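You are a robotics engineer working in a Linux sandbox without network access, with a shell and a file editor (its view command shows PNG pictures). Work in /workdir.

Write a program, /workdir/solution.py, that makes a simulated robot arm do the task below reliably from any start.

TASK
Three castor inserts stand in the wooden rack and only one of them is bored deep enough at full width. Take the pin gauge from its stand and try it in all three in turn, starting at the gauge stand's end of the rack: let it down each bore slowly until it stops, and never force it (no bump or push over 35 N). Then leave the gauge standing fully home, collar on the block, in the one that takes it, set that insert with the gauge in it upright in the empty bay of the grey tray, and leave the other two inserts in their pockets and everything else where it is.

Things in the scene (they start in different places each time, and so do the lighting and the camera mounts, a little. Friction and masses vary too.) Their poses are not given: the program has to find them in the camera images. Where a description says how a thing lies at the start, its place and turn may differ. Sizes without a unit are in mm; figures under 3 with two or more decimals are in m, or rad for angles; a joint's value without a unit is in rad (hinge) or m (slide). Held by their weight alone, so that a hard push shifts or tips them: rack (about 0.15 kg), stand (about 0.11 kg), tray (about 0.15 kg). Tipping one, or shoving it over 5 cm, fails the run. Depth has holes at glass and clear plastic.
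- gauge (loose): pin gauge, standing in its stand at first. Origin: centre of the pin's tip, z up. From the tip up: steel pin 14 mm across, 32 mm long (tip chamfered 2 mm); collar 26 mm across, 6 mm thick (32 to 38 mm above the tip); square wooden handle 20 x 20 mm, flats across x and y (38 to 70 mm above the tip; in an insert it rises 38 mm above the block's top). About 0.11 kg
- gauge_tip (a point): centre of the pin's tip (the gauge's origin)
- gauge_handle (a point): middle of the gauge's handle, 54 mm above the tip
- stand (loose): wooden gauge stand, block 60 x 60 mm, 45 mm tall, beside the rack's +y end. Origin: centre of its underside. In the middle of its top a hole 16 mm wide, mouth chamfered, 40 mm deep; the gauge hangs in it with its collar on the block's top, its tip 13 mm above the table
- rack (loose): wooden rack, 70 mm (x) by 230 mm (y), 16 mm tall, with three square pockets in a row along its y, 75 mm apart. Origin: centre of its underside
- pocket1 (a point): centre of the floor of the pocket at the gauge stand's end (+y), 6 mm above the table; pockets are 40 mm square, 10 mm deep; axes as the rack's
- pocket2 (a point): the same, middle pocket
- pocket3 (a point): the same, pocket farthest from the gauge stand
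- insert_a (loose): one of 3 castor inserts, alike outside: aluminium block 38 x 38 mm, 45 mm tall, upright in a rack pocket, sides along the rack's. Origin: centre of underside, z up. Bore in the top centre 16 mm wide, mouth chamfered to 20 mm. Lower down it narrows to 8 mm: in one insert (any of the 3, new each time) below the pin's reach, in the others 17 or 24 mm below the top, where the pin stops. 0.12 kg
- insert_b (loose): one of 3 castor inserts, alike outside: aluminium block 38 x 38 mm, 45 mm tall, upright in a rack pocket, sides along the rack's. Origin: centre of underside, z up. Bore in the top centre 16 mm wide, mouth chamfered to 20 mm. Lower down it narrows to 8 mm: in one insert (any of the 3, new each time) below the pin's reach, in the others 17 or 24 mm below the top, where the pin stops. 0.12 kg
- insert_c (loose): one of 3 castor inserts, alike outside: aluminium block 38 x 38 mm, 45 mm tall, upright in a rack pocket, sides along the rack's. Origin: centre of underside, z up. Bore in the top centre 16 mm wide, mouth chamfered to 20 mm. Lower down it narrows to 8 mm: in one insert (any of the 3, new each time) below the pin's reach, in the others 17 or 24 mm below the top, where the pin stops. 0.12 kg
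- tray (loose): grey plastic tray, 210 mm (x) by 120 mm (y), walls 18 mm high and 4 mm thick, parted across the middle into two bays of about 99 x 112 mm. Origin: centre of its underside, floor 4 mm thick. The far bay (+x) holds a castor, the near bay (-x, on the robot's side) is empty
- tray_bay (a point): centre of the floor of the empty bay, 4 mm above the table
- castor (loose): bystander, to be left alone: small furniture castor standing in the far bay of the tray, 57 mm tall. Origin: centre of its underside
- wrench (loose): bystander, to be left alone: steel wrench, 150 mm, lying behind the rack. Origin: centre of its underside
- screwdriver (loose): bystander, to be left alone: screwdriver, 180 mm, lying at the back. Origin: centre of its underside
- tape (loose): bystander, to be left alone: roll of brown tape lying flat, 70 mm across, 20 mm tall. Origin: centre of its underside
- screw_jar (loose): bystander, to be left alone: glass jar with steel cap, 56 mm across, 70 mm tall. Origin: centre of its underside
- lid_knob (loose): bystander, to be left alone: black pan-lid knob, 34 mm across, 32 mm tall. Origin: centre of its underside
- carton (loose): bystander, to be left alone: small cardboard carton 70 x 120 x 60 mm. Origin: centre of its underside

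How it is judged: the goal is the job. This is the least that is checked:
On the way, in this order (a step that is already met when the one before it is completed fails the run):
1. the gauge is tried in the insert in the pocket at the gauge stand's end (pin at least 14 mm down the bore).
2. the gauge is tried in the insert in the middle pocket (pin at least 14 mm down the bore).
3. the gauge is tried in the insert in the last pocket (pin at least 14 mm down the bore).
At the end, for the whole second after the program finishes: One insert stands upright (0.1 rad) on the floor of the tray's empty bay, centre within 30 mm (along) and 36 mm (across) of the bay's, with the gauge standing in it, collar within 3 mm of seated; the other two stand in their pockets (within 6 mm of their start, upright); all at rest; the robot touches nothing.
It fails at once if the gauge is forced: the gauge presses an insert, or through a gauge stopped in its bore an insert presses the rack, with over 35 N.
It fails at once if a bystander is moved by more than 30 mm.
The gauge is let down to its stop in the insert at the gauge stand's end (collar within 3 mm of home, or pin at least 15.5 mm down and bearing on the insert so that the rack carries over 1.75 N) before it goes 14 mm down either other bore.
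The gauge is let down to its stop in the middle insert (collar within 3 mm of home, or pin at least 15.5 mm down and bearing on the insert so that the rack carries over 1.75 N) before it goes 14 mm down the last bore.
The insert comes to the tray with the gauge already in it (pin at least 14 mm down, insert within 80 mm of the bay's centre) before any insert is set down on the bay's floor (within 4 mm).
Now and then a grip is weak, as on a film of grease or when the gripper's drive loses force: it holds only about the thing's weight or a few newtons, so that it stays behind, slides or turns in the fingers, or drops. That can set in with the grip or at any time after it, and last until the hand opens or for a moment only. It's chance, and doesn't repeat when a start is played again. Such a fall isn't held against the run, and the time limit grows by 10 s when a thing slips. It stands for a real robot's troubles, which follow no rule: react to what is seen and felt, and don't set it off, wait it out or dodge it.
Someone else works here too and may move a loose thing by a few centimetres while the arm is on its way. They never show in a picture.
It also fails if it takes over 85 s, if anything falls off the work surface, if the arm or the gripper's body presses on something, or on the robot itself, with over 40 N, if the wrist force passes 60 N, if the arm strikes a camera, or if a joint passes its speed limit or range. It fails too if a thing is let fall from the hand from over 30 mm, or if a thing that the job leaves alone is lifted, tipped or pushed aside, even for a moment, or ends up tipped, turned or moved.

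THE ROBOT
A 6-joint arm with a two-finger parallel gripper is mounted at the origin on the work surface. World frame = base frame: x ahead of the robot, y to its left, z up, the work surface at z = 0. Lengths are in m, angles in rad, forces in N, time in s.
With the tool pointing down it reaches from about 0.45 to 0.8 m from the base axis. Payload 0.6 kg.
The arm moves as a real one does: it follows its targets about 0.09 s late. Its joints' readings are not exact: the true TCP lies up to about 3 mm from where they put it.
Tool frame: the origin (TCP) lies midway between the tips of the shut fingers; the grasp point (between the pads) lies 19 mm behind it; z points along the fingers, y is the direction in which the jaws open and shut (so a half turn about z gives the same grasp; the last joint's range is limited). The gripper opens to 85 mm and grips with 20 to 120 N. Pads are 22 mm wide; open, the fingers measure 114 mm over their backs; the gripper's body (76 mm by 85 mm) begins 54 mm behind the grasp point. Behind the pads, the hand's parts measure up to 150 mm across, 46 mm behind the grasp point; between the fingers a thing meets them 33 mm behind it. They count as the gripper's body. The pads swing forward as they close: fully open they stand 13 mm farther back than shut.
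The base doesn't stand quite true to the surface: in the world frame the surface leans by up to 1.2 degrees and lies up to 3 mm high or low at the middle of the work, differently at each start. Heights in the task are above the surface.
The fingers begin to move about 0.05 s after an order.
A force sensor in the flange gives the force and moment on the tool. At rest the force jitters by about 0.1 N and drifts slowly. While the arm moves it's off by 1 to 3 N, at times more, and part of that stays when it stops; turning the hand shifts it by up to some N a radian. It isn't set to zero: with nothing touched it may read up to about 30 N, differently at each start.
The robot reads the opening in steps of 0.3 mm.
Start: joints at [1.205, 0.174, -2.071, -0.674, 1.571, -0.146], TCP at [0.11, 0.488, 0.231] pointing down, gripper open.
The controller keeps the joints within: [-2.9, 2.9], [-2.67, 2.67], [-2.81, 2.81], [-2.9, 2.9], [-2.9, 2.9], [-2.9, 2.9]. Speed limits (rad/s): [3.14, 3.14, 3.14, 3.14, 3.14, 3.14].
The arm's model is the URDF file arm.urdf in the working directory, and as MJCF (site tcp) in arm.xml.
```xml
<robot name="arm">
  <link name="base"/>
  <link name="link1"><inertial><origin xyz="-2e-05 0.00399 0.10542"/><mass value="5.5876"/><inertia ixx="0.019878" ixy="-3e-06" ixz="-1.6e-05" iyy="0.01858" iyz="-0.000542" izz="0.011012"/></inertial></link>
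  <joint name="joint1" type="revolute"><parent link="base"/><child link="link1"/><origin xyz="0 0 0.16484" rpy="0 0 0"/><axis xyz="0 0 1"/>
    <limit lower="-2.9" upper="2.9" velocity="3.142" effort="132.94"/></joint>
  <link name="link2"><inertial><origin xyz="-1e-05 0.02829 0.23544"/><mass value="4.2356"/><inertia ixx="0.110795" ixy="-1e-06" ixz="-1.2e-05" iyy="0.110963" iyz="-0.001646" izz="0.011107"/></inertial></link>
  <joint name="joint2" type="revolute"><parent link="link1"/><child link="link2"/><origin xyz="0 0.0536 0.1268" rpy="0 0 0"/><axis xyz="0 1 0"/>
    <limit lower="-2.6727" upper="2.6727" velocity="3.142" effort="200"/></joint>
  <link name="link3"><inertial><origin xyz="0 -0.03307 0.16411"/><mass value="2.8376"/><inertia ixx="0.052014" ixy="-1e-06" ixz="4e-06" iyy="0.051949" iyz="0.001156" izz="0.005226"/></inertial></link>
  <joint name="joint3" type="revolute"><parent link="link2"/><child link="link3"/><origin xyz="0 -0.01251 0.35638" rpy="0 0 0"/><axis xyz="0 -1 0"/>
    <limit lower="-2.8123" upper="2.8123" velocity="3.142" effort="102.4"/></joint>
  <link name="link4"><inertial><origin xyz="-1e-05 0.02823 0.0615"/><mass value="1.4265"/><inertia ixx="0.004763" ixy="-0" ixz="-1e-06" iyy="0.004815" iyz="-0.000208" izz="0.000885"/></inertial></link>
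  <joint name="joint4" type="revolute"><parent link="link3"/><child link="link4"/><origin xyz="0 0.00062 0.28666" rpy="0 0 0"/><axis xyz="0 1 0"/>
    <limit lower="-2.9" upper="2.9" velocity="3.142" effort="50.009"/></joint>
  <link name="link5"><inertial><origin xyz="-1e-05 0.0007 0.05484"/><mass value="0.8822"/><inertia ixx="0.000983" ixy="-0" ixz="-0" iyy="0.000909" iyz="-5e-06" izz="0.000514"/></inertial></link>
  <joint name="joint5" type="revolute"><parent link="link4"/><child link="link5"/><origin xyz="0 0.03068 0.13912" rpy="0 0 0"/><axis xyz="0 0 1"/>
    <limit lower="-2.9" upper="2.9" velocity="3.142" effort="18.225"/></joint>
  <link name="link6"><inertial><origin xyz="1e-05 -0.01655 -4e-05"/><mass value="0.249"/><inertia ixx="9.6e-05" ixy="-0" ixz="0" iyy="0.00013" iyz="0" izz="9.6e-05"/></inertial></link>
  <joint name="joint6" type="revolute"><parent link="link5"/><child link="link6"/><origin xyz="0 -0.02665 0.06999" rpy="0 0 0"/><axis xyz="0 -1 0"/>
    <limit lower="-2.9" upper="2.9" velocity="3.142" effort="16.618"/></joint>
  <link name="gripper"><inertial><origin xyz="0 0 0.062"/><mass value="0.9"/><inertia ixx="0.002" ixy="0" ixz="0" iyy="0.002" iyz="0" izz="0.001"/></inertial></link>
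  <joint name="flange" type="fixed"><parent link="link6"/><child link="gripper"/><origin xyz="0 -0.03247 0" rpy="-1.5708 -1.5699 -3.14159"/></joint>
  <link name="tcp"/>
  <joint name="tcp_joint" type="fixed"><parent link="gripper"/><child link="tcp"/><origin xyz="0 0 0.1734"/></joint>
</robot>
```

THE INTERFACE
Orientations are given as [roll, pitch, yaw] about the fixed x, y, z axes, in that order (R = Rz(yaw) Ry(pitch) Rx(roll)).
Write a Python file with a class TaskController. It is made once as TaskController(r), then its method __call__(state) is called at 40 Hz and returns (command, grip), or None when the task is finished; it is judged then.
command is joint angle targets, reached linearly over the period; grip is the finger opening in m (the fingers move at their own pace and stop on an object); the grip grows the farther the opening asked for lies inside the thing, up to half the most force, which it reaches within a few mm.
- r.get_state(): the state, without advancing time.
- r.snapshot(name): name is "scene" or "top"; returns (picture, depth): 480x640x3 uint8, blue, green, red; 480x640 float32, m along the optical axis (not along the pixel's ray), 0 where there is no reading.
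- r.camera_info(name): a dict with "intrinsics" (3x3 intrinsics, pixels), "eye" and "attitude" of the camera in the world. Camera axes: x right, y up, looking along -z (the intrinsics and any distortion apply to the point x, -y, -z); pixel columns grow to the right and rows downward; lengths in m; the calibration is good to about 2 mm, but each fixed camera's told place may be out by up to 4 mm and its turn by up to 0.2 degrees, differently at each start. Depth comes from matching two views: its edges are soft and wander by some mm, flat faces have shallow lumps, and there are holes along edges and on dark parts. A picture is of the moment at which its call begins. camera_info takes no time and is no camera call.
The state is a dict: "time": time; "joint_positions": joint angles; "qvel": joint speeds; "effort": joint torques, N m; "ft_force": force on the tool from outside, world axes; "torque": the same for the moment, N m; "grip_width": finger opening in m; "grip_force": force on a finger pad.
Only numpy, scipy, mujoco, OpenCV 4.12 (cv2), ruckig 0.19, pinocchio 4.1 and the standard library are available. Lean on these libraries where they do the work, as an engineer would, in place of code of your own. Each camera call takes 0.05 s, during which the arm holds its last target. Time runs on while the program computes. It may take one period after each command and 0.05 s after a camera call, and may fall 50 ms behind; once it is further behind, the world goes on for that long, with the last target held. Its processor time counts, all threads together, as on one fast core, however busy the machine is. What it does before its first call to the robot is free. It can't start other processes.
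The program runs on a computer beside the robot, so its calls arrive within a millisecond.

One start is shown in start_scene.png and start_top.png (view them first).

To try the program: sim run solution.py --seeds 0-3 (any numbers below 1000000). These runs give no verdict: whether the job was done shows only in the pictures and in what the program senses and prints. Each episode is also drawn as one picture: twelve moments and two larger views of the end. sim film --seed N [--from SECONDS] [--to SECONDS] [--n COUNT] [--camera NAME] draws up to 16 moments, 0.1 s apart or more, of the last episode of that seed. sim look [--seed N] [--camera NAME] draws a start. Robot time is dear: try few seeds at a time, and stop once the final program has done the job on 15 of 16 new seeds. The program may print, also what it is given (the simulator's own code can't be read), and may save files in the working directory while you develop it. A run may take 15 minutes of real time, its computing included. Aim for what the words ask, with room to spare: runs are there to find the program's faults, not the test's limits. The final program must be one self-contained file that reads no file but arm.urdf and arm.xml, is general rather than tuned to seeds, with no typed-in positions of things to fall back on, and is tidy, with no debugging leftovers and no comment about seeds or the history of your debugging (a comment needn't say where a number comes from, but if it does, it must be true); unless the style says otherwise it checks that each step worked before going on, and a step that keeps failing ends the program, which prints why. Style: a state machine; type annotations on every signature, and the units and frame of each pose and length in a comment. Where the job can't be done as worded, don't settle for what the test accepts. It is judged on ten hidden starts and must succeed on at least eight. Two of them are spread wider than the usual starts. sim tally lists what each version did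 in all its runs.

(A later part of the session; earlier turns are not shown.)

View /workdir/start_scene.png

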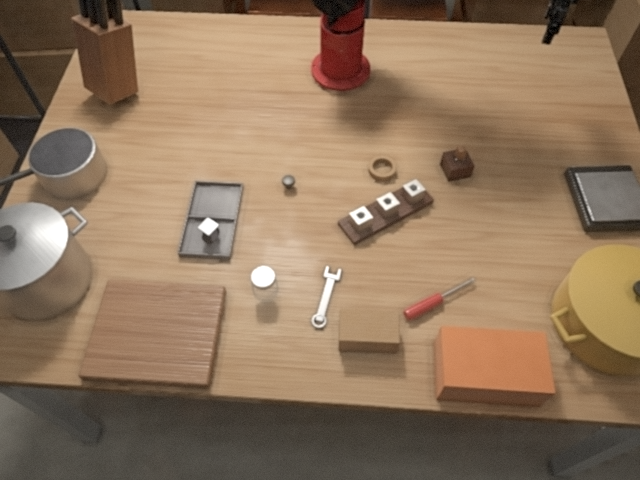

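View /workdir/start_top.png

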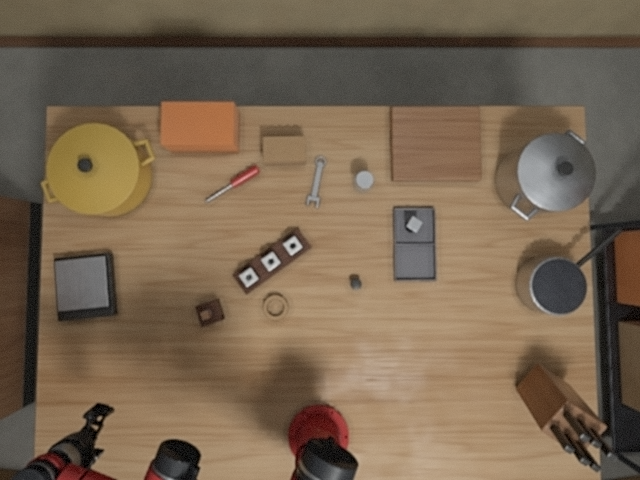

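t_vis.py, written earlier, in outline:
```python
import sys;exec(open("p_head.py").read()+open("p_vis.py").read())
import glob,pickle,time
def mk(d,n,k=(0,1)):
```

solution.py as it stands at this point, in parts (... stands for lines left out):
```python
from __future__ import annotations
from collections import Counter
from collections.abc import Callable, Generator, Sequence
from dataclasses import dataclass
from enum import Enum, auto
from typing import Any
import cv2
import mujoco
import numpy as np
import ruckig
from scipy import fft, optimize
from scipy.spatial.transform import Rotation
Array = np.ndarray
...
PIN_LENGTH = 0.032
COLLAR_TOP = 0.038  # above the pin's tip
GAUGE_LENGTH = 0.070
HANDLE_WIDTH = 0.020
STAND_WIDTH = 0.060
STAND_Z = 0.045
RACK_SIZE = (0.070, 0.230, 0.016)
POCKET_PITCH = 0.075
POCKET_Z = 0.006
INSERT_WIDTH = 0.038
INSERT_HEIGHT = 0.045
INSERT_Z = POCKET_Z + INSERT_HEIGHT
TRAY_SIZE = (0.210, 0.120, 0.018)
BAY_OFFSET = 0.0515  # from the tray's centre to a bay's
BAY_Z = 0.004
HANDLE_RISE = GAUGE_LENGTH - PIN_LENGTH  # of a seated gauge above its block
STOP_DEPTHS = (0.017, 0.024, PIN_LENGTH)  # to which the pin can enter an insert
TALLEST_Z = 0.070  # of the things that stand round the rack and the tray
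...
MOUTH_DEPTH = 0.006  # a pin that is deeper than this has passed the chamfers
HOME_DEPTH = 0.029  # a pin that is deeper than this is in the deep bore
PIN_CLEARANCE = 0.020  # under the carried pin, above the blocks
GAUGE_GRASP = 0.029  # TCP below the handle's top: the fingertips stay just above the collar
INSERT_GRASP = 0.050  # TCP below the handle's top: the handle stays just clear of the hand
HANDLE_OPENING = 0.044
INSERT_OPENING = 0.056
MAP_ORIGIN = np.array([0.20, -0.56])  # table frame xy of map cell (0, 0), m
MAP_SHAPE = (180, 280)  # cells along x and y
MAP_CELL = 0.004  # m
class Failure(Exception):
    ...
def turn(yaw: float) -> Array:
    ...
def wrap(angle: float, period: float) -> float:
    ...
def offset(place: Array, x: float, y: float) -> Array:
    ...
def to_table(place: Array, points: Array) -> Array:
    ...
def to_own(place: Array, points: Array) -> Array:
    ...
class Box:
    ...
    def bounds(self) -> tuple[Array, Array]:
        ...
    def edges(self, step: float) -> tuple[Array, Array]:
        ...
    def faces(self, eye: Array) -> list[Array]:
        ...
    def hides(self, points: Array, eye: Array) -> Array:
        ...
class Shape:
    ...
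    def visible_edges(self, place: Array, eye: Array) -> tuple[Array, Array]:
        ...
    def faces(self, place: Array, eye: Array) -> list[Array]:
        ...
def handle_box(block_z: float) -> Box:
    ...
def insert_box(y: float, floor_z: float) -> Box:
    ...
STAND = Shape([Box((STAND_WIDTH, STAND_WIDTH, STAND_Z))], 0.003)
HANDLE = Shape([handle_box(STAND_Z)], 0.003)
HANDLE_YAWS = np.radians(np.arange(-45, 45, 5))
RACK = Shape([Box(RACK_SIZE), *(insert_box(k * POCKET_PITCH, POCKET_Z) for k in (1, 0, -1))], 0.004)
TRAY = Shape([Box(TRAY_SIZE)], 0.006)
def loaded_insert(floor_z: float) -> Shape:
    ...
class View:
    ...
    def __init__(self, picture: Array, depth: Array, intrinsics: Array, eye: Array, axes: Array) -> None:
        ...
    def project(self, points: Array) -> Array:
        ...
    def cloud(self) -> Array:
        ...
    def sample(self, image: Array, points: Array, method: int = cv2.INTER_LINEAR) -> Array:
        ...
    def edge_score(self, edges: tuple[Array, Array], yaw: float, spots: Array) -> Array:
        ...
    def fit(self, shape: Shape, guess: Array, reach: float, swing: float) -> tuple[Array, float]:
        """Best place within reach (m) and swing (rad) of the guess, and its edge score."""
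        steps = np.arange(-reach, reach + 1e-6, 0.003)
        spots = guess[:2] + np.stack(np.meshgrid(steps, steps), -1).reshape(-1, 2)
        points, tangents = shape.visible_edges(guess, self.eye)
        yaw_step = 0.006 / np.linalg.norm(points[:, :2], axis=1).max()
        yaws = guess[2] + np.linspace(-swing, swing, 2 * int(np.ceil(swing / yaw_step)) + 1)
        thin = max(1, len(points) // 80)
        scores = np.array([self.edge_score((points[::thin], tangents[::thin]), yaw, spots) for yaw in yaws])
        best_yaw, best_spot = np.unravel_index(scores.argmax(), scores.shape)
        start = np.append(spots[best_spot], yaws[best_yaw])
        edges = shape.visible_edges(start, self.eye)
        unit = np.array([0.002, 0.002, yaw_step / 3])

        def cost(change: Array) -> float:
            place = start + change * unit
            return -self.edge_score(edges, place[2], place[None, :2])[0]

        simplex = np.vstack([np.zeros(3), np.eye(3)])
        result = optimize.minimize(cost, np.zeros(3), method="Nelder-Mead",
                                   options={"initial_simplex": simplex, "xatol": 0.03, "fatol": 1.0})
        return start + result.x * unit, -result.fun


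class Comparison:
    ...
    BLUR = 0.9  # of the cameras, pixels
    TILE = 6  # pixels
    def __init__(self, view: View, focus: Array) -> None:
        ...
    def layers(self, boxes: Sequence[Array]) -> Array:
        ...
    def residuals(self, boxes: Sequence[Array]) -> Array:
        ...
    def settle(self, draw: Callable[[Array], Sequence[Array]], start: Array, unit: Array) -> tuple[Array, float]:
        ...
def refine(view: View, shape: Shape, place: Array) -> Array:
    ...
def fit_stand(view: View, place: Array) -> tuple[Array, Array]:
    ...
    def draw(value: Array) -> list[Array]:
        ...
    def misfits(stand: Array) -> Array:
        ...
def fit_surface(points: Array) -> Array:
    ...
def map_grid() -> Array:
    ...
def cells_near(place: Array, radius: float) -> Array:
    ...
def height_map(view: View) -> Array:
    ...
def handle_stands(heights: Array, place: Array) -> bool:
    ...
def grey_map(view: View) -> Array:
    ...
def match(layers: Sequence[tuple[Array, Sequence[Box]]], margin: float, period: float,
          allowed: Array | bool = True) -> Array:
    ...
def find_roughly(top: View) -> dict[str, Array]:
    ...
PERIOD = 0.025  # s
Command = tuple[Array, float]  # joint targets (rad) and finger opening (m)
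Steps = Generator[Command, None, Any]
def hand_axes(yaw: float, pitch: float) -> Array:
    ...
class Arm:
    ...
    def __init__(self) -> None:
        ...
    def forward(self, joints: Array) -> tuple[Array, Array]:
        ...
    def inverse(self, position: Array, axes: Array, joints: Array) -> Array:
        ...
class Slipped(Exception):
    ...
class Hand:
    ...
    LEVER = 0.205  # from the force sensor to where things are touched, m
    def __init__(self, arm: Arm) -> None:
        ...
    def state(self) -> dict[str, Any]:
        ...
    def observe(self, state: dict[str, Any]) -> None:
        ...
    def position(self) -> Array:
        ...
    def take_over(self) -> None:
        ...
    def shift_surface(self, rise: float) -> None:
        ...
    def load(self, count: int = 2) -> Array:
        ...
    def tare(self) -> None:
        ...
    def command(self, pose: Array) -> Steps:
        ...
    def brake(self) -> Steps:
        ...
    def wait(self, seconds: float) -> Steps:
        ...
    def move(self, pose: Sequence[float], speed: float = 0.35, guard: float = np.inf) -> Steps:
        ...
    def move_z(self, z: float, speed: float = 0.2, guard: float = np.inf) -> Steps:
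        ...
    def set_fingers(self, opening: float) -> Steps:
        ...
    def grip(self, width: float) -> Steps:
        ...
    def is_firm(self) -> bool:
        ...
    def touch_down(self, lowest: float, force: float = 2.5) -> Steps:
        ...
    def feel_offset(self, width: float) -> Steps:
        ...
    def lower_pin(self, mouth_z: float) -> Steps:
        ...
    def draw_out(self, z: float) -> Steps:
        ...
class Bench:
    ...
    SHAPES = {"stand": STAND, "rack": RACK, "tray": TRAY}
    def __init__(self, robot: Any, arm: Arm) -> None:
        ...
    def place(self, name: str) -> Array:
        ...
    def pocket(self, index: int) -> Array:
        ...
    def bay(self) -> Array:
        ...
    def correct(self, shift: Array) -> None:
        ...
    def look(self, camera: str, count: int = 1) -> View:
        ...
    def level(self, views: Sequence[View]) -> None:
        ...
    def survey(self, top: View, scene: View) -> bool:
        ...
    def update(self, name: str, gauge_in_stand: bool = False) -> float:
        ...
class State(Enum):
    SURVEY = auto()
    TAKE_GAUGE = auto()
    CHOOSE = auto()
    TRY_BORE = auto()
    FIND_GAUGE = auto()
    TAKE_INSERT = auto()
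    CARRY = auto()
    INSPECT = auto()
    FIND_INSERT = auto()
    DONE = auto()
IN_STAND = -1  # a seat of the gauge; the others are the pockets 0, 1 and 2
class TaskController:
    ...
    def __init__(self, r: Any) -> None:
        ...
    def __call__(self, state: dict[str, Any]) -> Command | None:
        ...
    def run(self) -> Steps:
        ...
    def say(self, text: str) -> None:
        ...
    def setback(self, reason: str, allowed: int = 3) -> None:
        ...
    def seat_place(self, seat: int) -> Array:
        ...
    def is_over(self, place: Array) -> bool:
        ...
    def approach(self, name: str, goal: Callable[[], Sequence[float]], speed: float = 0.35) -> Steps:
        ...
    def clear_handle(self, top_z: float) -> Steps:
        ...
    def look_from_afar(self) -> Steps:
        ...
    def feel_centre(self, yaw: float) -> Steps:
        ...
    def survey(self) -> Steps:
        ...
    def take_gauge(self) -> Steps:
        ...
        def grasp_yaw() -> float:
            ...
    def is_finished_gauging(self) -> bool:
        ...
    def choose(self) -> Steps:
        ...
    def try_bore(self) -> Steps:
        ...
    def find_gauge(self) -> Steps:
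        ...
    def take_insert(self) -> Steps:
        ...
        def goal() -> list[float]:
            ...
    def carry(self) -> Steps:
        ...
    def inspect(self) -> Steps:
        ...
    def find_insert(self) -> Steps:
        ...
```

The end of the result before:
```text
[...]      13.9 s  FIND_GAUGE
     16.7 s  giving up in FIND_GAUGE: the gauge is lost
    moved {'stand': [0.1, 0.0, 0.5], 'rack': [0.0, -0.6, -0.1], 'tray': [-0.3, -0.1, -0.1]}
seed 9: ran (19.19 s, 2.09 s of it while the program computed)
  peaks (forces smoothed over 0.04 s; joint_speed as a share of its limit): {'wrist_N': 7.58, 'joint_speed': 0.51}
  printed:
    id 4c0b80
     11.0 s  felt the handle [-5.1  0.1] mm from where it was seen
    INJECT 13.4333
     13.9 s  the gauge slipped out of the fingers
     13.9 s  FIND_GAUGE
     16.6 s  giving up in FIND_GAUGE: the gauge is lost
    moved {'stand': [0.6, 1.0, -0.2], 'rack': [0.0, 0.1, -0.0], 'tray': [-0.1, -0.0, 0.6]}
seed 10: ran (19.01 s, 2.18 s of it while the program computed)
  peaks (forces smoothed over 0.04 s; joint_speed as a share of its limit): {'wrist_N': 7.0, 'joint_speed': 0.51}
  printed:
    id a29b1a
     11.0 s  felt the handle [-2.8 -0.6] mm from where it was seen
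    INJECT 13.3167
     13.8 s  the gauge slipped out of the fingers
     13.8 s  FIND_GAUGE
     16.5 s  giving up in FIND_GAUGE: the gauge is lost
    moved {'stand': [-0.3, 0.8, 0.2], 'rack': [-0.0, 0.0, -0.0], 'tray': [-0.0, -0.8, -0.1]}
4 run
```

```bash
cd /workdir; cat > t5.py <<'E'
from t_vis import *
def V(p): return View(p[2].astype(np.float32),p[3].astype(np.float32),*p[4:7])
if __name__=='__main__':
  rows=[]
  for id in sys.argv[1:]:
    log,pics=pickle.load(open(f'data/run_{id}.pkl','rb'));os=[]
    import shutil;shutil.copy(f'data/run_{id}.pkl',f'data/drop_{id}.pkl')
    p=[l for l in log if l['tag']=='FIND_GAUGE'][0]['p']*[1,1,0]
    for k,k0 in((-2,0),(-1,1)):
        v=V(pics[k]);c=tuple(map(float,v.project(p)))
        hm=np.clip(np.abs(v.picture-pics[k0][2]).max(-1)*4,0,255)
        for im in(255*(v.picture/255)**.7,cv2.merge([hm]*3)):
            os.append(cv2.resize(cv2.getRectSubPix(im.astype(np.uint8),(80,64),c),None,fx=5,fy=5,interpolation=cv2.INTER_CUBIC))
    rows.append(np.hstack(os))
  cv2.imwrite('v.png',np.vstack(rows))
E
python t5.py 353e0f b7d326 4c0b80 a29b1a
```

View /workdir/v.png

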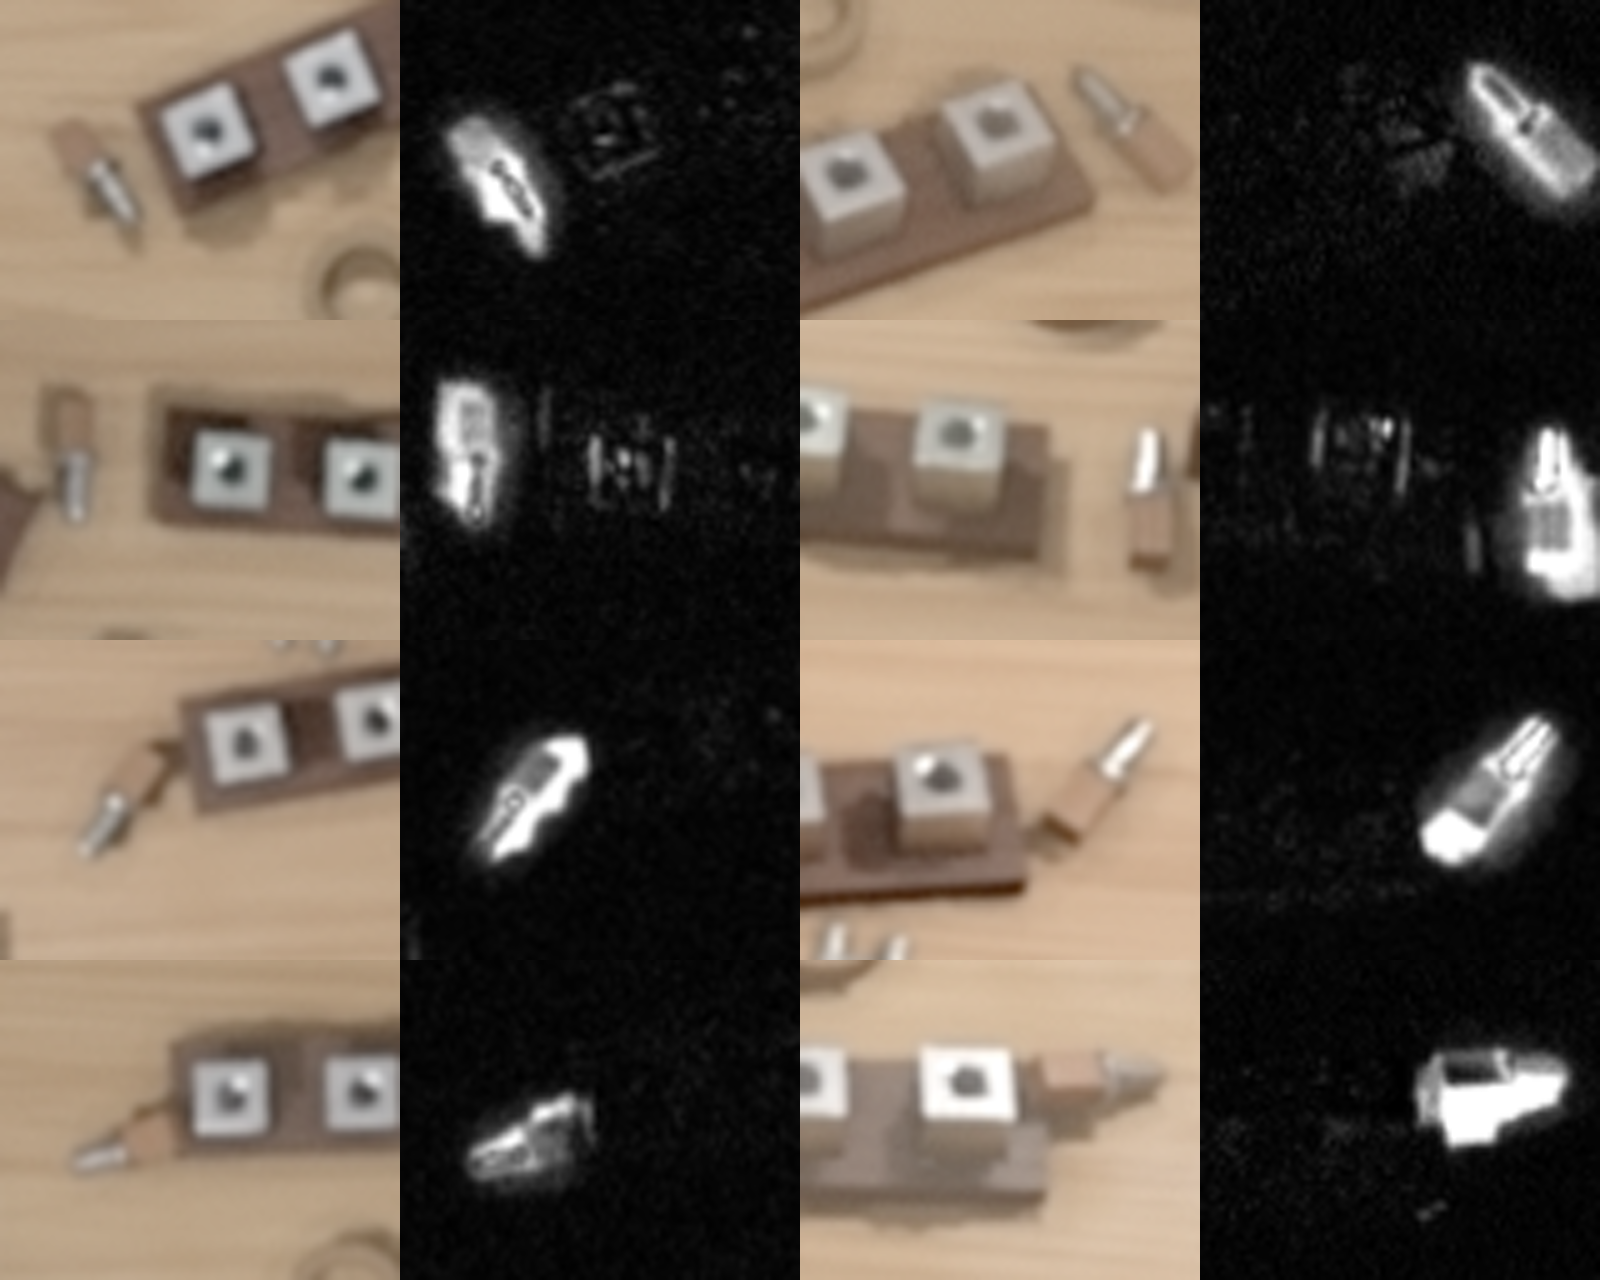

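```bash
cd /workdir; cat > p_fall.py <<'E'


# --------------------------------------------------------------------------- a fallen gauge

@dataclass
class Lying:
    """A gauge on its side, table frame."""

    collar: Array  # centre of the collar, m
    heading: float  # of the pin, about z, rad
    dip: float  # of the pin below the horizontal, rad

    def points(self, stations: Array | float, aside: Array | float = 0.0) -> Array:
        """Points (m) at stations (m from the tip), and aside (m, level) from the axis."""
        axes = Rotation.from_euler("ZY", [self.heading, self.dip]).as_matrix()
        ahead = (PIN_LENGTH + COLLAR_TOP) / 2 - np.asarray(stations)
        return self.collar + ahead[..., None] * axes[:, 0] + np.asarray(aside)[..., None] * axes[:, 1]


def surface_z(points: Array, solids: Sequence[tuple[Array, Box]]) -> Array:
    """Height (m) of the boxes, each with its owner's place, under table frame points (m)."""
    heights = np.zeros(points.shape[:-1])
    for place, box in solids:
        (low, high), own = box.bounds(), to_own(place, points)[..., :2]
        heights = np.maximum(heights, np.all((own > low[:2]) & (own < high[:2]), -1) * high[2])
    return heights


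def come_to_rest(place: Array, solids: Sequence[tuple[Array, Box]]) -> Lying:
    """How a gauge rests whose collar and heading are at place: as low as the solids let it."""
    stations = np.array([0.002, 0.012, 0.022, 0.032, 0.038, 0.048, 0.059, 0.069])  # m from the tip
    radii = np.array([0.007, 0.007, 0.007, 0.013, 0.013, 0.010, 0.010, 0.010])  # m
    balance = 0.028  # station of the centre of mass, m
    middle = (PIN_LENGTH + COLLAR_TOP) / 2
    under = surface_z(Lying(np.append(place[:2], 0.0), place[2], 0.0).points(stations), solids)
    dips = np.radians(np.arange(-30, 40))[:, None]
    heights = np.max(under + radii * np.cos(dips) - (stations - middle) * np.sin(dips), 1)
    best = np.argmin(heights + (balance - middle) * np.sin(dips[:, 0]))
    return Lying(np.append(place[:2], heights[best]), place[2], dips[best, 0])


def gauge_evidence(view: View, before: View) -> Array:
    """Per pixel, how much it looks like the gauge's pin (channel 0) and its handle (1), from 0 to 1."""
    now, then = (np.log(cv2.GaussianBlur(v.picture, (0, 0), 0.6) + 5.0) for v in (view, before))
    table = np.median(view.sample(then, np.pad(map_grid()[::3, ::3], ((0, 0), (0, 0), (0, 1)))), (0, 1))
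    change = now - then
    new = np.clip((np.ptp(change, axis=-1) - 0.02) / 0.04, 0, 1)  # shadows keep their ground's hue
    warmth = (now[..., 2] - now[..., 0]) / (table[2] - table[0])
    redness = now[..., 2] - now[..., 1] - (table[2] - table[1])
    lit = np.clip((now[..., 1] - table[1] + 0.9) / 0.3, 0, 1)
    pin = np.clip((0.85 - warmth) / 0.4, 0, 1)
    handle = np.clip((redness - 0.02) / 0.08, 0, 1) * lit
    return np.dstack([pin * new, handle * new]).astype(np.float32)


def find_lying(views: Sequence[View], evidence: Sequence[Array], allowed: Array,
               solids: Sequence[tuple[Array, Box]]) -> Lying | None:
    """The lying gauge that best explains the evidence in the views, in the allowed map cells."""
    stations, aside = np.meshgrid(np.arange(-0.005, 0.077, 0.002), np.arange(-0.016, 0.017, 0.002))
    pin = (stations > 0) & (stations < COLLAR_TOP) & (np.abs(aside) < np.where(stations < PIN_LENGTH, 0.007, 0.013))
    handle = (stations > COLLAR_TOP) & (stations < GAUGE_LENGTH) & (np.abs(aside) < 0.0101)
    weights = np.dstack([(part - 0.4) / (0.6 * part.sum()) for part in (pin, handle)])

    def score(gauge: Lying) -> float:
        points = gauge.points(stations, aside) + [0.0, 0.0, 0.003]
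        return np.mean([np.sum(view.sample(image, points) * weights) / 2 for view, image in zip(views, evidence)])

    def cost(place: Array) -> float:
        return -score(come_to_rest(place, solids))

    level = np.pad(map_grid(), ((0, 0), (0, 0), (0, 1)), constant_values=0.018)
    pins, handles = cv2.split(cv2.blur(views[0].sample(evidence[0], level), (13, 13)))
    spot = map_grid()[np.unravel_index(np.argmax(pins * handles * allowed), MAP_SHAPE)]
    starts = [np.array([*(spot + (dx, dy)), heading]) for heading in np.radians(np.arange(0, 360, 30))
              for dx in (-0.01, 0.0, 0.01) for dy in (-0.01, 0.0, 0.01)]
    start = min(starts, key=cost)
    simplex = start + np.vstack([np.zeros(3), np.diag([0.005, 0.005, 0.2])])
    result = optimize.minimize(cost, start, method="Nelder-Mead",
                               options={"initial_simplex": simplex, "xatol": 2e-3, "fatol": 1e-4})
    print(result.fun,result.nfev)
    return come_to_rest(result.x, solids) if result.fun < -0.15 else None
E
cat > t6.py <<'E'
from t5 import *
exec(open('p_fall.py').read())
np.set_printoptions(suppress=True,precision=4)
rows=[]
for f in sorted(glob.glob('data/drop_*.pkl')):
    log,pics=pickle.load(open(f,'rb'));os=[]
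    p=[l for l in log if l['tag']=='FIND_GAUGE'][0]['p']*[1,1,0]
    k=[i for i,x in enumerate(pics) if x[1]=='top'][1]
    vs=[V(pics[k]),V(pics[k+1])];bs=[V(pics[0]),V(pics[1])];seen=pics[k][9]
    gap=pics[2][10]['rack']*2
    for b,v in zip(bs,vs): b.eye,b.axes=v.eye,v.axes
    vs[0].eye=vs[0].eye-gap
    t=time.process_time()
    ev=[gauge_evidence(v,b) for v,b in zip(vs,bs)]
    solids=[(seen['rack'],b) for b in RACK.boxes]+[(seen['stand'],STAND.boxes[0])]
    g=find_lying(vs,ev,cells_near(p,.2)&~cells_near(seen['stand'],.03),solids);print(g,time.process_time()-t)
    for v,e in zip(vs,ev):
        c=np.rint(v.project(g.collar))
        for im in(255*(v.picture/255)**.7,np.dstack([e[...,0]*255,e[...,0]*255,e[...,1]*255])):
            im=cv2.resize(cv2.getRectSubPix(im.astype(np.uint8),(49,37),tuple(map(float,c))),None,fx=8,fy=8,interpolation=cv2.INTER_CUBIC)
            q=v.project(g.points(np.array([0,32,32,38,38,70,70,38,38,32,32,0])/1e3,np.array([7,7,13,13,10,10,-10,-10,-13,-13,-7,-7])/1e3))
            cv2.polylines(im,[np.rint((q-c+[24.5,18.5])*8-.5).astype(np.int32)],True,(0,255,0));os.append(im)
    rows.append(np.hstack(os))
cv2.imwrite('v.png',np.vstack(rows))
E
OMP_NUM_THREADS=1 python t6.py
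```

View /workdir/v.png

```text
-0.3964248832974292 82
Lying(collar=array([0.4768, 0.2746, 0.0133]), heading=np.float64(3.6965815880087565), dip=np.float64(0.19198621771937624)) 0.19752534300000013
-0.3539764990022286 78
Lying(collar=array([0.5137, 0.2315, 0.0133]), heading=np.float64(2.6102730129708416), dip=np.float64(0.19198621771937624)) 0.17937489600000012
-0.4175120856146698 79
Lying(collar=array([0.5135, 0.2239, 0.0163]), heading=np.float64(2.135574753793513), dip=np.float64(0.29670597283903605)) 0.1724673779999999
-0.4142742842303123 52
Lying(collar=array([0.5201, 0.1149, 0.0133]), heading=np.float64(3.237486539509307), dip=np.float64(0.19198621771937624)) 0.2121035130000002
```

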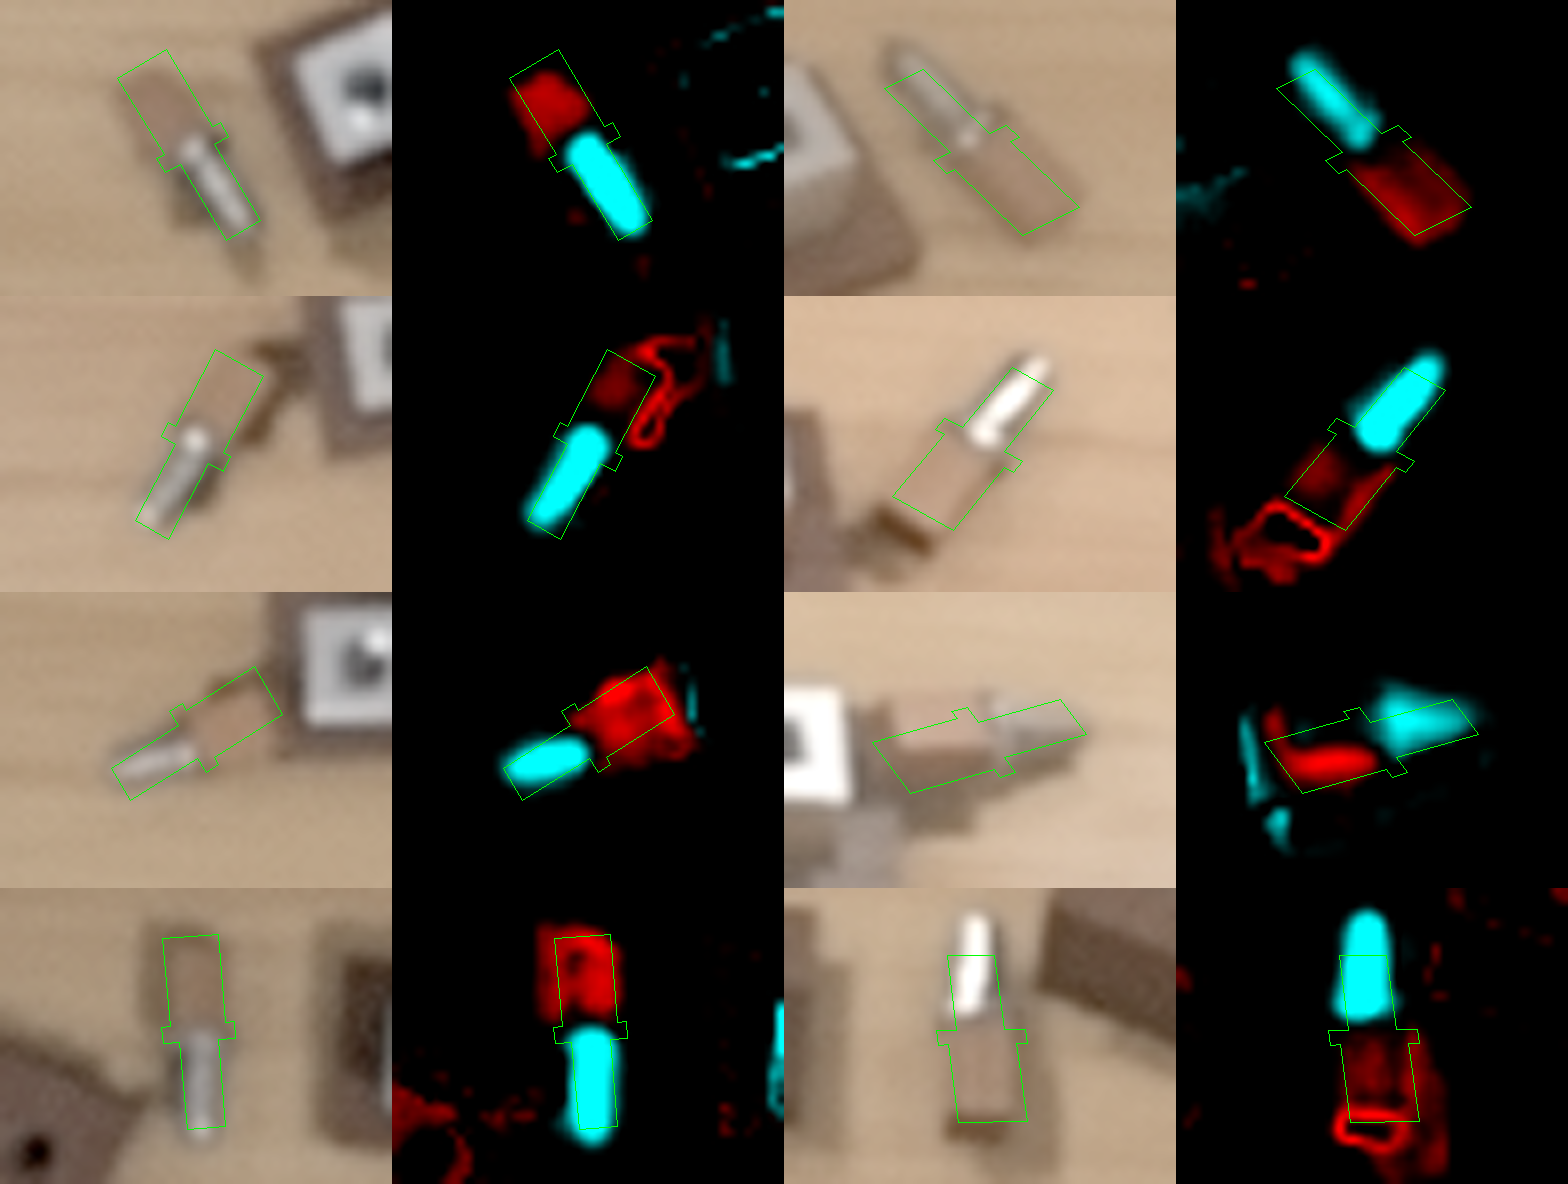

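```bash
cd /workdir; sed -i 's/balance = 0.028  # station of the centre of mass, m/balance = 0.042  # station of the centre of volume, m: the gauge rests on its handle/' p_fall.py; OMP_NUM_THREADS=1 python t6.py
```

View /workdir/v.png

```text
-0.4373390614127661 55
Lying(collar=array([0.4764, 0.2746, 0.0132]), heading=np.float64(3.804162719724144), dip=np.float64(-0.08726646259971647)) 0.20901546000000004
-0.39576983337065436 54
Lying(collar=array([0.5158, 0.2292, 0.0132]), heading=np.float64(2.5474138886214495), dip=np.float64(-0.08726646259971647)) 0.17203846600000006
-0.41905728322231944 70
Lying(collar=array([0.5136, 0.2237, 0.0162]), heading=np.float64(2.1263453110812685), dip=np.float64(0.2792526803190927)) 0.1773196899999998
-0.4466594855284963 65
Lying(collar=array([0.5174, 0.1142, 0.0132]), heading=np.float64(3.2250518286537035), dip=np.float64(-0.08726646259971647)) 0.20557298499999987
```

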